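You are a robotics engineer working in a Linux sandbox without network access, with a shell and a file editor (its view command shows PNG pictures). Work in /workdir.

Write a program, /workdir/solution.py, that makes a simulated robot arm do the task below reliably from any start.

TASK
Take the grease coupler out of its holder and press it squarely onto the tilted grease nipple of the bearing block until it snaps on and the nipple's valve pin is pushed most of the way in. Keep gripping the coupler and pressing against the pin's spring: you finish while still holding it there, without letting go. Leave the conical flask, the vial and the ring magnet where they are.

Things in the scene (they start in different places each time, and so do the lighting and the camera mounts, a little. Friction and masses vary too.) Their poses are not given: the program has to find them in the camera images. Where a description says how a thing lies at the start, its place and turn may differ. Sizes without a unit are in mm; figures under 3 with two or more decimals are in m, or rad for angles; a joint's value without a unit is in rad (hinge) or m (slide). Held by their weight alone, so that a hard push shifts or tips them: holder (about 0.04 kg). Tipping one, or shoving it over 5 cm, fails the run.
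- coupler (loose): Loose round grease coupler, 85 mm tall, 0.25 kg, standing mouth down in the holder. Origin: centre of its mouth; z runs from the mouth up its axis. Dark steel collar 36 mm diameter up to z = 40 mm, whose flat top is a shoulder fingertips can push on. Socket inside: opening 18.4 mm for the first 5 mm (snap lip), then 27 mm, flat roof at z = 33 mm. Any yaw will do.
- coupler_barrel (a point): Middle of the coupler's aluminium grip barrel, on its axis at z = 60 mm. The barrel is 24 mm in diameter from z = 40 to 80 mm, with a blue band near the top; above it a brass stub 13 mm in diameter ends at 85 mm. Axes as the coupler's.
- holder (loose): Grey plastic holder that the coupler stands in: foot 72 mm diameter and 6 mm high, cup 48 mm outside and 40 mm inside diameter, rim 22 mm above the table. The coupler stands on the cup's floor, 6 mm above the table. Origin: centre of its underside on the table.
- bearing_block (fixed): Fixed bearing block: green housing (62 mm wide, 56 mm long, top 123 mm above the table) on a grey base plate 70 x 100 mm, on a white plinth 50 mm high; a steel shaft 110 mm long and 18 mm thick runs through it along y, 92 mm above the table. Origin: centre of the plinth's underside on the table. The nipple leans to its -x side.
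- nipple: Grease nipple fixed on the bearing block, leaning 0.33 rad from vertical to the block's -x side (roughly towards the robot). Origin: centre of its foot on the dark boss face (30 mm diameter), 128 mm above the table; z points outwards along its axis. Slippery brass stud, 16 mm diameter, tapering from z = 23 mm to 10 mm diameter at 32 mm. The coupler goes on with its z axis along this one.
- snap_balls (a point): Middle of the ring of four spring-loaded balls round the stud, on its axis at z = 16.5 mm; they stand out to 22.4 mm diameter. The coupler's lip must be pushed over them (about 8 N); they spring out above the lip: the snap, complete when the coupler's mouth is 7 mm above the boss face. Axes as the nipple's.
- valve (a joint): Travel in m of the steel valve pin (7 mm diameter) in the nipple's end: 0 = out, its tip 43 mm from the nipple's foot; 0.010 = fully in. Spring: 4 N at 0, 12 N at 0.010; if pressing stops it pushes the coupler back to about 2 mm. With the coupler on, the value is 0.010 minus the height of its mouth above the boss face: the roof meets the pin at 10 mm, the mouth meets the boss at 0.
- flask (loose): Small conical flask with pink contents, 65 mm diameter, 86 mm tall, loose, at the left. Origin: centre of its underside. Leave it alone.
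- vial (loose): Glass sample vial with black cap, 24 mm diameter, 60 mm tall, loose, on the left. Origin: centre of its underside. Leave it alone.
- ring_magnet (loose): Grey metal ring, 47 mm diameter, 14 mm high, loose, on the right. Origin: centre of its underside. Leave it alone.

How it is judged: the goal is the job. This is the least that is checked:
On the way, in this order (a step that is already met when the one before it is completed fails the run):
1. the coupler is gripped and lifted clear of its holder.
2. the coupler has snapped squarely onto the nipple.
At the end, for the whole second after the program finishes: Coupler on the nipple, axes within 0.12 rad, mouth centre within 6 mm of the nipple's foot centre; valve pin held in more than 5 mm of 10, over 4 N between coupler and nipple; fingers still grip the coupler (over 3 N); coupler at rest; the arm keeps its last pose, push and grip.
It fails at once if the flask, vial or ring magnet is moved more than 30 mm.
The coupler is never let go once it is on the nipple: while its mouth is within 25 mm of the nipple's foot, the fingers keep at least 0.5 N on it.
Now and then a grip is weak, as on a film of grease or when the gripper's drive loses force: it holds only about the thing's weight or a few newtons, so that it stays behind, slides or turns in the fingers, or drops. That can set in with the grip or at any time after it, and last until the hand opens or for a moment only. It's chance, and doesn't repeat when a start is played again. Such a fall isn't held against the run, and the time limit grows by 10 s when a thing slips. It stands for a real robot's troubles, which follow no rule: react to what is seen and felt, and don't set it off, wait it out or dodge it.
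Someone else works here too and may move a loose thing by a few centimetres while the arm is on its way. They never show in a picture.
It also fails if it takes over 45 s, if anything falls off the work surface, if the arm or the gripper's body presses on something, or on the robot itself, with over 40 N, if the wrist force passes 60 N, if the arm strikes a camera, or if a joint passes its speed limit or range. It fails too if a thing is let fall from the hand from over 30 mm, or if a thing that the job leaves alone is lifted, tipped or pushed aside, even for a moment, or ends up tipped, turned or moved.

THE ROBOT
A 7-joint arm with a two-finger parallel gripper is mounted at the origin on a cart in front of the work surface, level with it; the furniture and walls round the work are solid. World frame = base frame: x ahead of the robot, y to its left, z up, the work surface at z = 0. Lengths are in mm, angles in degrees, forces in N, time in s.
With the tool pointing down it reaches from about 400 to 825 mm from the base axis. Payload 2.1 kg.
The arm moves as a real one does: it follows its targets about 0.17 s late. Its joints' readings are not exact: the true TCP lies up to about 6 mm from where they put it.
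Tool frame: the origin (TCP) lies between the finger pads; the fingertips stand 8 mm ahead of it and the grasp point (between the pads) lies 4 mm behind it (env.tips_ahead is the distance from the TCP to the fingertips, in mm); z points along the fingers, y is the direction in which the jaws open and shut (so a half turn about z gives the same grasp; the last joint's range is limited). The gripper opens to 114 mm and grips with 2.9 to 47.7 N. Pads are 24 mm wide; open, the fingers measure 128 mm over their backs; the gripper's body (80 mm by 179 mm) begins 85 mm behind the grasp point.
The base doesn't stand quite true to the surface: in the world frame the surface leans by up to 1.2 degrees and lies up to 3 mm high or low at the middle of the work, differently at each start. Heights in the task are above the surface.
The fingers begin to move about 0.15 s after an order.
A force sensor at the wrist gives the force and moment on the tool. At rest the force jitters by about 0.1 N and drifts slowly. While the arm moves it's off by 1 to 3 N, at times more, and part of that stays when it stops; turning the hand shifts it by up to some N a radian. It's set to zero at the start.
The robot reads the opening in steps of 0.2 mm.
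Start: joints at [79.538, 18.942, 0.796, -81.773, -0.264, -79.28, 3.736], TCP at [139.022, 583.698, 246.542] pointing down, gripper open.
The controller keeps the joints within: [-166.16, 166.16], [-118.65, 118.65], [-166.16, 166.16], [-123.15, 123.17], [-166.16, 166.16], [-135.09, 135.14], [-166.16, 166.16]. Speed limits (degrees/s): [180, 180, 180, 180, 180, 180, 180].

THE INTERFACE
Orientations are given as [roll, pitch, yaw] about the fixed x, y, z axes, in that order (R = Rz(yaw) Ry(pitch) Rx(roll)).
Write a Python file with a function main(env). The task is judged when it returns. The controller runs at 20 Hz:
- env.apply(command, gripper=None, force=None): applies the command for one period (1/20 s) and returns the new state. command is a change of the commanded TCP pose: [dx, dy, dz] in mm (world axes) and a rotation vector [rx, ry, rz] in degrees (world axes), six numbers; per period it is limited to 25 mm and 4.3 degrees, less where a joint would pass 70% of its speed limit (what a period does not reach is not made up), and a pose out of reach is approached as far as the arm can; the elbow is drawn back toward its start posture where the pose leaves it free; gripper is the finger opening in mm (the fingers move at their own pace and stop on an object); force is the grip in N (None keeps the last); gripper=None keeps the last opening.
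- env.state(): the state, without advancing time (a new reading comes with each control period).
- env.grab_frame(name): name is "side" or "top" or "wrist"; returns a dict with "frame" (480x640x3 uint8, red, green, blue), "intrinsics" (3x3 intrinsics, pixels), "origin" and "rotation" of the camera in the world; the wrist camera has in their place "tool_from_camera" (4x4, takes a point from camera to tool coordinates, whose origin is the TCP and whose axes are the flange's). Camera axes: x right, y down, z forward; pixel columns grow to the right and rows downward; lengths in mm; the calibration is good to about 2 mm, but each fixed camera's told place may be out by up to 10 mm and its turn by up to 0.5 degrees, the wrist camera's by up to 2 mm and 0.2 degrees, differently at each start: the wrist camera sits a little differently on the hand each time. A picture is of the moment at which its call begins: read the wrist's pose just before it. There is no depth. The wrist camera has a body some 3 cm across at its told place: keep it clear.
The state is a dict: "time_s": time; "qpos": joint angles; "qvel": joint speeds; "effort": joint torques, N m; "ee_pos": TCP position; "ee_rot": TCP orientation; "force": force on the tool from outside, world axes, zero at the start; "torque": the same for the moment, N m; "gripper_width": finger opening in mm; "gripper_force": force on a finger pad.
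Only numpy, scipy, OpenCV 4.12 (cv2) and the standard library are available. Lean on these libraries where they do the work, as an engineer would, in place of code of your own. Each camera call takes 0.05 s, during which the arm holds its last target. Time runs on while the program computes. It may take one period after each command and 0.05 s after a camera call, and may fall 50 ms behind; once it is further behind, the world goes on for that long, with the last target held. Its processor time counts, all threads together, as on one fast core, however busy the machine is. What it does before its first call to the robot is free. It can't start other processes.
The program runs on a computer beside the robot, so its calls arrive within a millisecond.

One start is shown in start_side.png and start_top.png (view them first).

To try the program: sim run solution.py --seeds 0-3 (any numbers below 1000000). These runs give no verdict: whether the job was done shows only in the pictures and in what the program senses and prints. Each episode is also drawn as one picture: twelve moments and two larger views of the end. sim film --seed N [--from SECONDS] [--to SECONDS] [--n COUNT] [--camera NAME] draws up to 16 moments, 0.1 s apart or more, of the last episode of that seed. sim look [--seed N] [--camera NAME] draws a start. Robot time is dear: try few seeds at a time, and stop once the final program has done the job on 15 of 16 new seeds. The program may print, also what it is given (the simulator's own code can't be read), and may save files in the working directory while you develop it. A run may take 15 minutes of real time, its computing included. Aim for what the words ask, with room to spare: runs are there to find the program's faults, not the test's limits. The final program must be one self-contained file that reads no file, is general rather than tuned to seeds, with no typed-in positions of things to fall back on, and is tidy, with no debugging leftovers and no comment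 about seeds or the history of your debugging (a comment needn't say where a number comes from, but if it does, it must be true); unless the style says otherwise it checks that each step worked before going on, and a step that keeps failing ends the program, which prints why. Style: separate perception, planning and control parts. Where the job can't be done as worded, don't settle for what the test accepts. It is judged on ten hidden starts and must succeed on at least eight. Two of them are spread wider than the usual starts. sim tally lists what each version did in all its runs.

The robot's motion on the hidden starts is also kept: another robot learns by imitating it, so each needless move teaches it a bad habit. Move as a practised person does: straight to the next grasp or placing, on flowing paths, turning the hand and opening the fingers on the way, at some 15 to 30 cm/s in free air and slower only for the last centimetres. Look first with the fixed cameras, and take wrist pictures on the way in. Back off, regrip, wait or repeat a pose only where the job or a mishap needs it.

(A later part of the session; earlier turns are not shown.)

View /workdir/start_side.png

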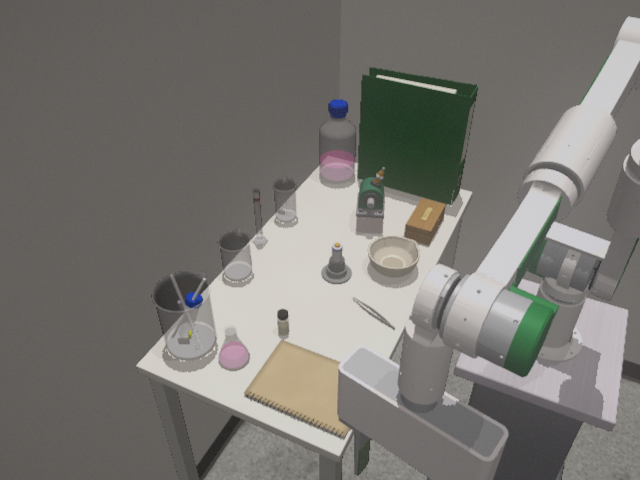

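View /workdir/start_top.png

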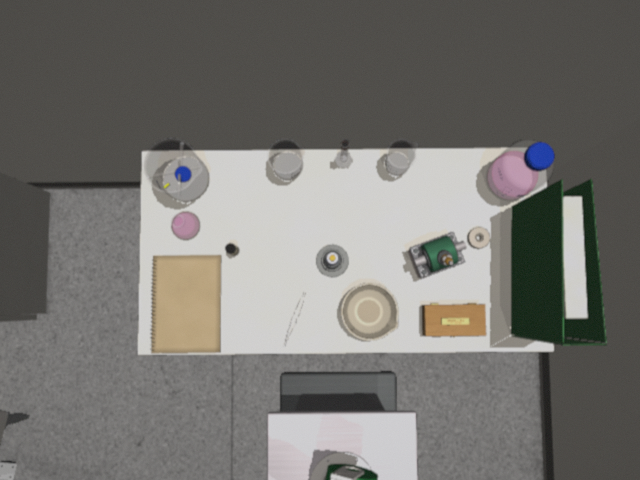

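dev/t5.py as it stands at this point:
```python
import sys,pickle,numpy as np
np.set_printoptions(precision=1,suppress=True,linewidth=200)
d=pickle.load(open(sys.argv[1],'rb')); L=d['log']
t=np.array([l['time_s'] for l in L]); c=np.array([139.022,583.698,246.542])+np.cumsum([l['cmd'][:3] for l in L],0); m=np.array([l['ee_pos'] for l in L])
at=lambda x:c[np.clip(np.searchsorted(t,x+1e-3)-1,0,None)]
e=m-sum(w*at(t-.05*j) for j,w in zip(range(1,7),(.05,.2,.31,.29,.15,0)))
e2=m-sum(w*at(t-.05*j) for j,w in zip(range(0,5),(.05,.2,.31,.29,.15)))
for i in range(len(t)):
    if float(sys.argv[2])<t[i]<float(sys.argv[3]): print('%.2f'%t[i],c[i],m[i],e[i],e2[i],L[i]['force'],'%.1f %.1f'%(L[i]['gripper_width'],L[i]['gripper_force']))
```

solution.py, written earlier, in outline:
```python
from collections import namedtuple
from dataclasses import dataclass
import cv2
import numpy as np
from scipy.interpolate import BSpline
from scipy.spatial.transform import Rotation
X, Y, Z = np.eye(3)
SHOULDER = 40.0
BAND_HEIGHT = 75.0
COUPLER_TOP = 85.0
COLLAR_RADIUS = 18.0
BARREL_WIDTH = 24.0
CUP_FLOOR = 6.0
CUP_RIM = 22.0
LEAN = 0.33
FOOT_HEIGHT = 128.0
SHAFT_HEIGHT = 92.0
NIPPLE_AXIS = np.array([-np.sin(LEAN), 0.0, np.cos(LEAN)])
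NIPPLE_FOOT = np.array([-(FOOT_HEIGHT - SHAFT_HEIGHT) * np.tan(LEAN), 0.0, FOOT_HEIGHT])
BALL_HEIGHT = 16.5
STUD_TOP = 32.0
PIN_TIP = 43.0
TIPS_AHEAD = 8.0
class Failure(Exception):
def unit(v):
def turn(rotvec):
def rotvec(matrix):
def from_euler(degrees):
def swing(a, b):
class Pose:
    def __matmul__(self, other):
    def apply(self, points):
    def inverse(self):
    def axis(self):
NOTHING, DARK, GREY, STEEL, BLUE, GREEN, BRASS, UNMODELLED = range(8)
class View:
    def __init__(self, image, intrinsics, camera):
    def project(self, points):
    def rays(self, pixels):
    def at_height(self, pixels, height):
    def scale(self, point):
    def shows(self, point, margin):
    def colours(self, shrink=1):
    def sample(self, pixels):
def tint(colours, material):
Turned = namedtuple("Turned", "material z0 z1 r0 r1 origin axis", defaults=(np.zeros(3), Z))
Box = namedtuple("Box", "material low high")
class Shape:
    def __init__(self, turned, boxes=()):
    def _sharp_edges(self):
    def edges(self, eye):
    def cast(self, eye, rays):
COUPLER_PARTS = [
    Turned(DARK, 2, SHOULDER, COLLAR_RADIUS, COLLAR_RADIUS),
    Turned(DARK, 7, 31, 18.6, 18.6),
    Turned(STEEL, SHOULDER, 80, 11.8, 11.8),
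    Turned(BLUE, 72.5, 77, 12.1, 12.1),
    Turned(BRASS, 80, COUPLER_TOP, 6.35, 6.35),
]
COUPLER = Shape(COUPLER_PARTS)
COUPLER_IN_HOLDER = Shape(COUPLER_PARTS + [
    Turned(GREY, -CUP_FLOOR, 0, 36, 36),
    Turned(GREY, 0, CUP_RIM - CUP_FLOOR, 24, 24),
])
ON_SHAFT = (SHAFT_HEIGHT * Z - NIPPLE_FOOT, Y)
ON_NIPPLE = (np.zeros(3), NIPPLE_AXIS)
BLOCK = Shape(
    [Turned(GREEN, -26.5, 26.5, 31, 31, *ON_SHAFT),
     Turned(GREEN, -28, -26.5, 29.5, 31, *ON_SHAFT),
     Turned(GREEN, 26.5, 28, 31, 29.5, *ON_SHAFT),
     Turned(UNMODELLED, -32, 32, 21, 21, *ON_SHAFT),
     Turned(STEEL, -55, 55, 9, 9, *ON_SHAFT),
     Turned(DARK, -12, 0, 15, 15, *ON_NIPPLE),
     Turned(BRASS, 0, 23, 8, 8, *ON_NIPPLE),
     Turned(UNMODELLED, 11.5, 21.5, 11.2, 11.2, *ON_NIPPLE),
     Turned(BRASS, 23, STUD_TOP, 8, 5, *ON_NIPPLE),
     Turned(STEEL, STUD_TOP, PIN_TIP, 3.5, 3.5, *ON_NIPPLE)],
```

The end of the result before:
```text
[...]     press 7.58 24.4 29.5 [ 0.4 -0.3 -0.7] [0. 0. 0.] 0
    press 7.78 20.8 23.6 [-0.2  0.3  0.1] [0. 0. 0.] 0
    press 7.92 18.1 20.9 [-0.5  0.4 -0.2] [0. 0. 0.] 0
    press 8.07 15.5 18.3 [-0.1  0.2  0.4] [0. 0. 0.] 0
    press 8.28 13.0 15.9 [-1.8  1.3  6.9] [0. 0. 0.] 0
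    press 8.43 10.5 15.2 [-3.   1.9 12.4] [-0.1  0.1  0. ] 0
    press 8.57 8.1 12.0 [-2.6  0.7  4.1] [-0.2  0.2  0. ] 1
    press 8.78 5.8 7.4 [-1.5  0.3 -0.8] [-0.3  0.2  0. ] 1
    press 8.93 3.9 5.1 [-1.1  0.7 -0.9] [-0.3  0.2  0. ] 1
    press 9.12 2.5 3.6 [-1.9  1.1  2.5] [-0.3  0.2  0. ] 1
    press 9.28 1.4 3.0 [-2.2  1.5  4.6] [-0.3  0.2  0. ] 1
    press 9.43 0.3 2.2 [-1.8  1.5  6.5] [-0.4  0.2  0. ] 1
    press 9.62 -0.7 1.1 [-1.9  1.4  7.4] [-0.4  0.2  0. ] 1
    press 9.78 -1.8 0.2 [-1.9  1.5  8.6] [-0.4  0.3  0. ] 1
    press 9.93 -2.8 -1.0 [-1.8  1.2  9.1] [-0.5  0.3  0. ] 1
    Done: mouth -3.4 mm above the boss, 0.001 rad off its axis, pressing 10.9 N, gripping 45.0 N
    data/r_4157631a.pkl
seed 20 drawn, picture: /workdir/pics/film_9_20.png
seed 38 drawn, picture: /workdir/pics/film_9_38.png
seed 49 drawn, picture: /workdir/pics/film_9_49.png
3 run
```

```bash
cd /workdir; cat > dev/t6.py <<'E'
import sys,pickle,time; sys.path.insert(0,'.')
from solution import *
np.set_printoptions(precision=2,suppress=True,linewidth=200)
def mk(f):
    st=f['state']; tool=Pose(from_euler(st['ee_rot']),st['ee_pos']); T=f['tool_from_camera']
    return View(f['frame'],f['intrinsics'],tool@Pose(T[:3,:3],T[:3,3])),tool,st['gripper_width']
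def fx(f): return View(f['frame'],f['intrinsics'],Pose(from_euler(f['rotation']),f['origin']))
def draw(v,shape,pose,cover,c,r=80,S=480):
    o=visible_outline(v,shape,pose,cover); px,n=image_normals(v,pose.apply(o.points),o.tangents@pose.R.T)
    c=np.round(v.project(pose.apply(np.array(c,float)))); k=S/(2*r)
    im=v.colours().clip(0,255).astype(np.uint8)
    im=cv2.resize(cv2.getRectSubPix(im[...,::-1].copy(),(2*r,2*r),(c[0]-.5,c[1]-.5)),(S,S),interpolation=cv2.INTER_CUBIC)
    off,fd=find_edges(v,px,n,o,2)
    for p,f,e in zip(px,fd,off):
        q=((p-c+r+.5)*k-.5); cv2.circle(im,tuple((q*8).astype(int)),10,(0,255,255) if f and abs(e)<.6 else (0,0,255),-1,cv2.LINE_AA,3)
    return im
if __name__=='__main__':
  tiles=[]
  for fn in sys.argv[1:]:
    d=pickle.load(open(fn,'rb')); fr=d['frames'][2:]; held=Pose(np.diag([1.,-1,-1]),np.array([0,0,53.])); T=[]
    for f in fr:
        v,tool,w=mk(f)
        if 20<w<26:
            it=View(v.image,v.K,tool.inverse()@v.camera); cov=hand_cover(v,tool,w,fingers=(1,))
            e=fit_shape(it,COUPLER,Estimate(held,spread((3,2,5),(.004,.05,.001))),(14,6,3,2),cov); held=e.pose
            m=(tint(v.colours(),BRASS)>.3)[320:420,190:290]; ys,xs=np.nonzero(m)
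            print('%.2f'%f['state']['time_s'],held.p,np.degrees(held.axis[:2]),round(e.support,2),e.matches,round(f['state']['gripper_force'],1),'stub',np.array([xs.mean(),ys.mean(),m.sum()]))
            T.append(draw(it,COUPLER,held,cov,(0,0,55),90))
    tiles.append(np.hstack([T[1],T[len(T)//2],T[-5],T[-1]])); print()
  cv2.imwrite('m.png',np.vstack(tiles))
E
python3 dev/t6.py data/r_649ed756.pkl data/r_4157631a.pkl data/r_6cad1e09.pkl;  python3 dev/t5.py data/r_6cad1e09.pkl 5.9 7.0 | cut -c1-50,85-
```

View /workdir/m.png

View /workdir/pics/film_9_49.png

```text
5.25 [ 4.75  0.4  52.09] [-5.5 -0. ] 0.65 57 45.8 stub [  42.8   47.4 1234. ]
5.50 [ 5.6   0.72 50.86] [-5.77 -0.03] 0.7 62 45.8 stub [  42.84   47.36 1238.  ]
5.75 [ 5.61  0.72 50.74] [-5.73 -0.04] 0.67 59 45.8 stub [  42.83   46.86 1283.  ]
6.00 [ 5.64  0.78 50.6 ] [-5.71 -0.05] 0.66 58 45.8 stub [  43.13   46.32 1330.  ]
6.25 [ 5.67  0.8  50.39] [-5.7  -0.06] 0.76 67 45.8 stub [  43.02   46.19 1350.  ]
6.50 [ 5.64  0.83 50.27] [-5.63 -0.08] 0.62 55 45.8 stub [  43.04   46.49 1329.  ]
6.75 [ 5.6   0.85 50.49] [-5.66 -0.09] 0.67 59 45.8 stub [  43.03   46.88 1305.  ]
7.00 [ 5.38  0.67 51.24] [-5.73 -0.07] 0.74 65 45.8 stub [  42.74   47.02 1279.  ]
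7.25 [ 5.43  0.64 51.57] [-5.92 -0.07] 0.72 63 45.8 stub [  42.77   47.18 1282.  ]
7.45 [ 5.37  0.64 51.84] [-5.94 -0.08] 0.76 66 45.8 stub [  42.92   47.13 1284.  ]
7.90 [ 5.29  0.61 52.06] [-5.92 -0.09] 0.73 64 45.8 stub [  42.68   47.41 1244.  ]
8.35 [ 5.44  0.75 51.73] [-5.96 -0.12] 0.8 70 45.8 stub [  42.91   46.91 1283.  ]
8.80 [ 5.27  0.69 51.95] [-5.87 -0.14] 0.75 66 45.7 stub [  42.92   46.76 1276.  ]
9.25 [ 4.49  0.68 52.06] [-5.04 -0.16] 0.75 66 45.6 stub [  42.66   45.73 1280.  ]
9.70 [ 4.92  0.72 51.62] [-5.37 -0.16] 0.74 65 45.7 stub [  42.83   46.55 1271.  ]
10.15 [ 4.64  0.61 52.2 ] [-5.3  -0.16] 0.72 63 45.6 stub [  42.84   45.99 1313.  ]
10.60 [ 4.93  0.75 51.9 ] [-5.42 -0.17] 0.74 65 45.6 stub [  42.76   46.09 1272.  ]
11.05 [ 4.73  0.68 51.93] [-5.21 -0.17] 0.74 65 45.6 stub [  42.8    45.84 1294.  ]

4.53 [ 0.63  0.38 51.74] [-0.7  -0.06] 0.76 70 45.0 stub [ 42.15  33.16 215.  ]
4.78 [ 0.52  0.17 51.97] [-0.7  -0.06] 0.77 72 45.0 stub [ 41.97  34.77 270.  ]
5.03 [ 0.36  0.18 52.36] [-0.69 -0.08] 0.77 72 45.0 stub [ 42.82  35.29 289.  ]
5.28 [ 0.61  0.36 51.61] [-0.65 -0.11] 0.83 77 45.0 stub [ 42.71  33.72 265.  ]
5.53 [ 0.84  0.59 50.67] [-0.55 -0.16] 0.86 80 45.0 stub [ 41.74  33.93 162.  ]
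5.78 [ 0.85  0.68 50.29] [-0.44 -0.18] 0.85 78 45.0 stub [ 42.19  34.47 137.  ]
6.03 [ 0.76  0.66 50.78] [-0.53 -0.2 ] 0.86 80 45.0 stub [41.49 36.02 81.  ]
6.28 [ 0.77  0.64 50.75] [-0.56 -0.2 ] 0.81 77 45.0 stub [42.84 33.63 19.  ]
6.53 [ 0.54  0.43 51.71] [-0.65 -0.18] 0.74 71 45.0 stub [44.47 38.41 34.  ]
6.78 [ 0.42  0.2  52.8 ] [-0.87 -0.18] 0.76 72 45.0 stub [41.49 36.56 41.  ]
7.22 [ 0.46  0.31 52.55] [-0.81 -0.19] 0.74 70 45.0 stub [45.48 36.99 71.  ]
7.67 [ 0.51  0.46 52.12] [-0.73 -0.22] 0.73 69 45.0 stub [41.86 36.71 58.  ]
8.12 [ 0.43  0.45 52.04] [-0.66 -0.25] 0.74 70 45.0 stub [43.42 37.36 53.  ]
8.57 [-0.41  0.25 53.07] [-0.1  -0.24] 0.72 72 45.0 stub [42.27 35.22 55.  ]
9.03 [ 0.32  0.22 53.47] [-0.82 -0.25] 0.63 64 45.0 stub [44.05 36.44 61.  ]
9.47 [ 0.13  0.11 53.83] [-0.78 -0.24] 0.7 69 45.0 stub [44.04 35.72 74.  ]
9.93 [-0.02  0.07 54.04] [-0.74 -0.24] 0.72 71 45.0 stub [44.33 38.77 57.  ]

6.20 [ 0.34  0.42 53.54] [-1.17  0.01] 0.8 73 45.0 stub [32. 25.  1.]
6.45 [ 1.46  1.46 59.67] [0.17 0.09] 0.69 74 17.9 stub [nan nan  0.]
9.45 [ 0.59  0.12 54.86] [-1.37  0.06] 0.76 71 45.0 stub [nan nan  0.]
9.70 [ 1.14  0.42 53.48] [-1.4   0.04] 0.88 81 45.1 stub [46.5 38.5  2. ]
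9.95 [ 1.28  0.61 52.3 ] [-1.16  0.04] 0.86 79 45.1 stub [47.87 43.07 15.  ]
10.20 [ 1.24  0.52 52.84] [-1.31  0.07] 0.85 78 45.1 stub [48.21 44.91 34.  ]
10.45 [ 1.23  0.52 52.86] [-1.33  0.07] 0.84 77 45.2 stub [45.96 43.09 68.  ]
10.70 [ 1.28  0.59 52.28] [-1.17  0.08] 0.87 80 45.1 stub [55. 30.  1.]
10.95 [ 1.3   0.59 52.15] [-1.16  0.1 ] 0.84 76 45.1 stub [nan nan  0.]
11.20 [ 1.35  0.62 51.72] [-1.11  0.11] 0.79 72 45.1 stub [nan nan  0.]
11.45 [ 1.37  0.63 51.69] [-1.12  0.13] 0.82 75 45.1 stub [nan nan  0.]
11.70 [ 1.42  0.64 51.39] [-1.07  0.13] 0.81 74 45.1 stub [nan nan  0.]
11.95 [ 1.5   0.68 50.98] [-1.04  0.13] 0.81 74 45.2 stub [nan nan  0.]
12.20 [ 1.42  0.58 51.73] [-1.17  0.14] 0.76 69 45.2 stub [nan nan  0.]
12.45 [ 1.38  0.56 51.59] [-1.12  0.15] 0.73 66 45.2 stub [nan nan  0.]
12.60 [ 1.38  0.52 51.88] [-1.21  0.16] 0.7 64 45.1 stub [nan nan  0.]
13.05 [ 1.45  0.51 52.04] [-1.3   0.15] 0.74 67 45.2 stub [nan nan  0.]
13.50 [ 1.39  0.49 52.16] [-1.29  0.14] 0.65 59 45.2 stub [nan nan  0.]
13.95 [ 0.99  0.36 52.87] [-1.11  0.15] 0.72 66 46.2 stub [nan nan  0.]
14.40 [ 0.97  0.44 52.67] [-1.04  0.12] 0.71 65 45.4 stub [nan nan  0.]
14.85 [ 1.25  0.64 51.89] [-1.09  0.09] 0.76 69 46.4 stub [nan nan  0.]

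5.95 [ 514.7 -299.8   51.1] [ 514.2 -300.1   50.8] [-1.4  1.5  6.6] 23.3 45.2
6.00 [ 514.7 -299.8   51.1] [ 514.2 -300.1   50.8] [-1.4  1.3  6.3] 23.3 45.1
6.05 [ 514.7 -299.8   52.2] [ 514.2 -300.1   50.8] [-1.6  1.2  6.2] 23.3 45.1
6.10 [ 514.7 -299.8   53.9] [ 514.2 -300.1   50.8] [-1.4  1.3  4.9] 23.3 45.0
6.15 [ 514.7 -299.8   57.1] [ 514.1 -300.1   50.8] [-0.8  0.5  2.3] 23.3 44.8
6.20 [ 514.7 -299.7   62.3] [ 514.3 -299.9   50.9] [-0.   0.3 -2.8] 23.3 45.0
6.30 [ 514.7 -299.7   67.9] [ 513.8 -298.8   54.3] [-0.  -0.3 -2.5] 23.5 20.9
6.35 [ 514.7 -299.6   72.9] [ 512.9 -298.5   56.8] [ 0.3  0.  -1.7] 23.7 18.2
6.40 [ 514.7 -299.5   79.3] [ 512.7 -298.6   60.6] [-0.5 -0.7 -1.5] 23.7 17.9
6.45 [ 514.7 -298.9   91.5] [ 512.8 -298.6   65.6] [ 1.1  0.4 -1. ] 23.7 17.9
6.55 [ 514.  -298.   107.8] [ 512.8 -298.4   79.4] [ 1.  -1.  -2.9] 23.5 17.9
6.60 [ 513.5 -297.   120.4] [ 512.9 -298.    86.7] [ 1.4 -0.6 -3. ] 22.8 17.9
6.65 [ 513.  -295.4  134.2] [ 512.9 -297.5   96.3] [1.8 0.4 0.2] 12.2 0.0
6.70 [ 512.5 -291.6  155.5] [ 513.4 -297.3  107.8] [-0.3 -1.3  0.1] 4.3 0.0
6.80 [ 512.1 -287.4  170.1] [ 513.8 -295.6  134.7].1] [-2.1 -0.6 -0.7] 0.6 0.0
6.85 [ 511.9 -285.4  175.6] [ 513.6 -294.   146.1].1] [ 0.2 -0.4 -0.1] 0.4 0.0
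6.90 [ 511.8 -284.9  177.1] [ 513.  -291.7  156.6] [ 0.6  0.7 -0.3] 0.4 0.0
6.95 [ 511.8 -284.9  177.1] [ 512.  -289.   165.1] [-0.6  2.1  0.5] 0.4 0.0
/workdir/dev/t6.py:27: RuntimeWarning: Mean of empty slice.
  print('%.2f'%f['state']['time_s'],held.p,np.degrees(held.axis[:2]),round(e.support,2),e.matches,round(f['state']['gripper_force'],1),'stub',np.array([xs.mean(),ys.mean(),m.sum()]))
numpy/_core/_methods.py:144: RuntimeWarning: invalid value encountered in scalar divide
  ret = ret.dtype.type(ret / rcount)
```

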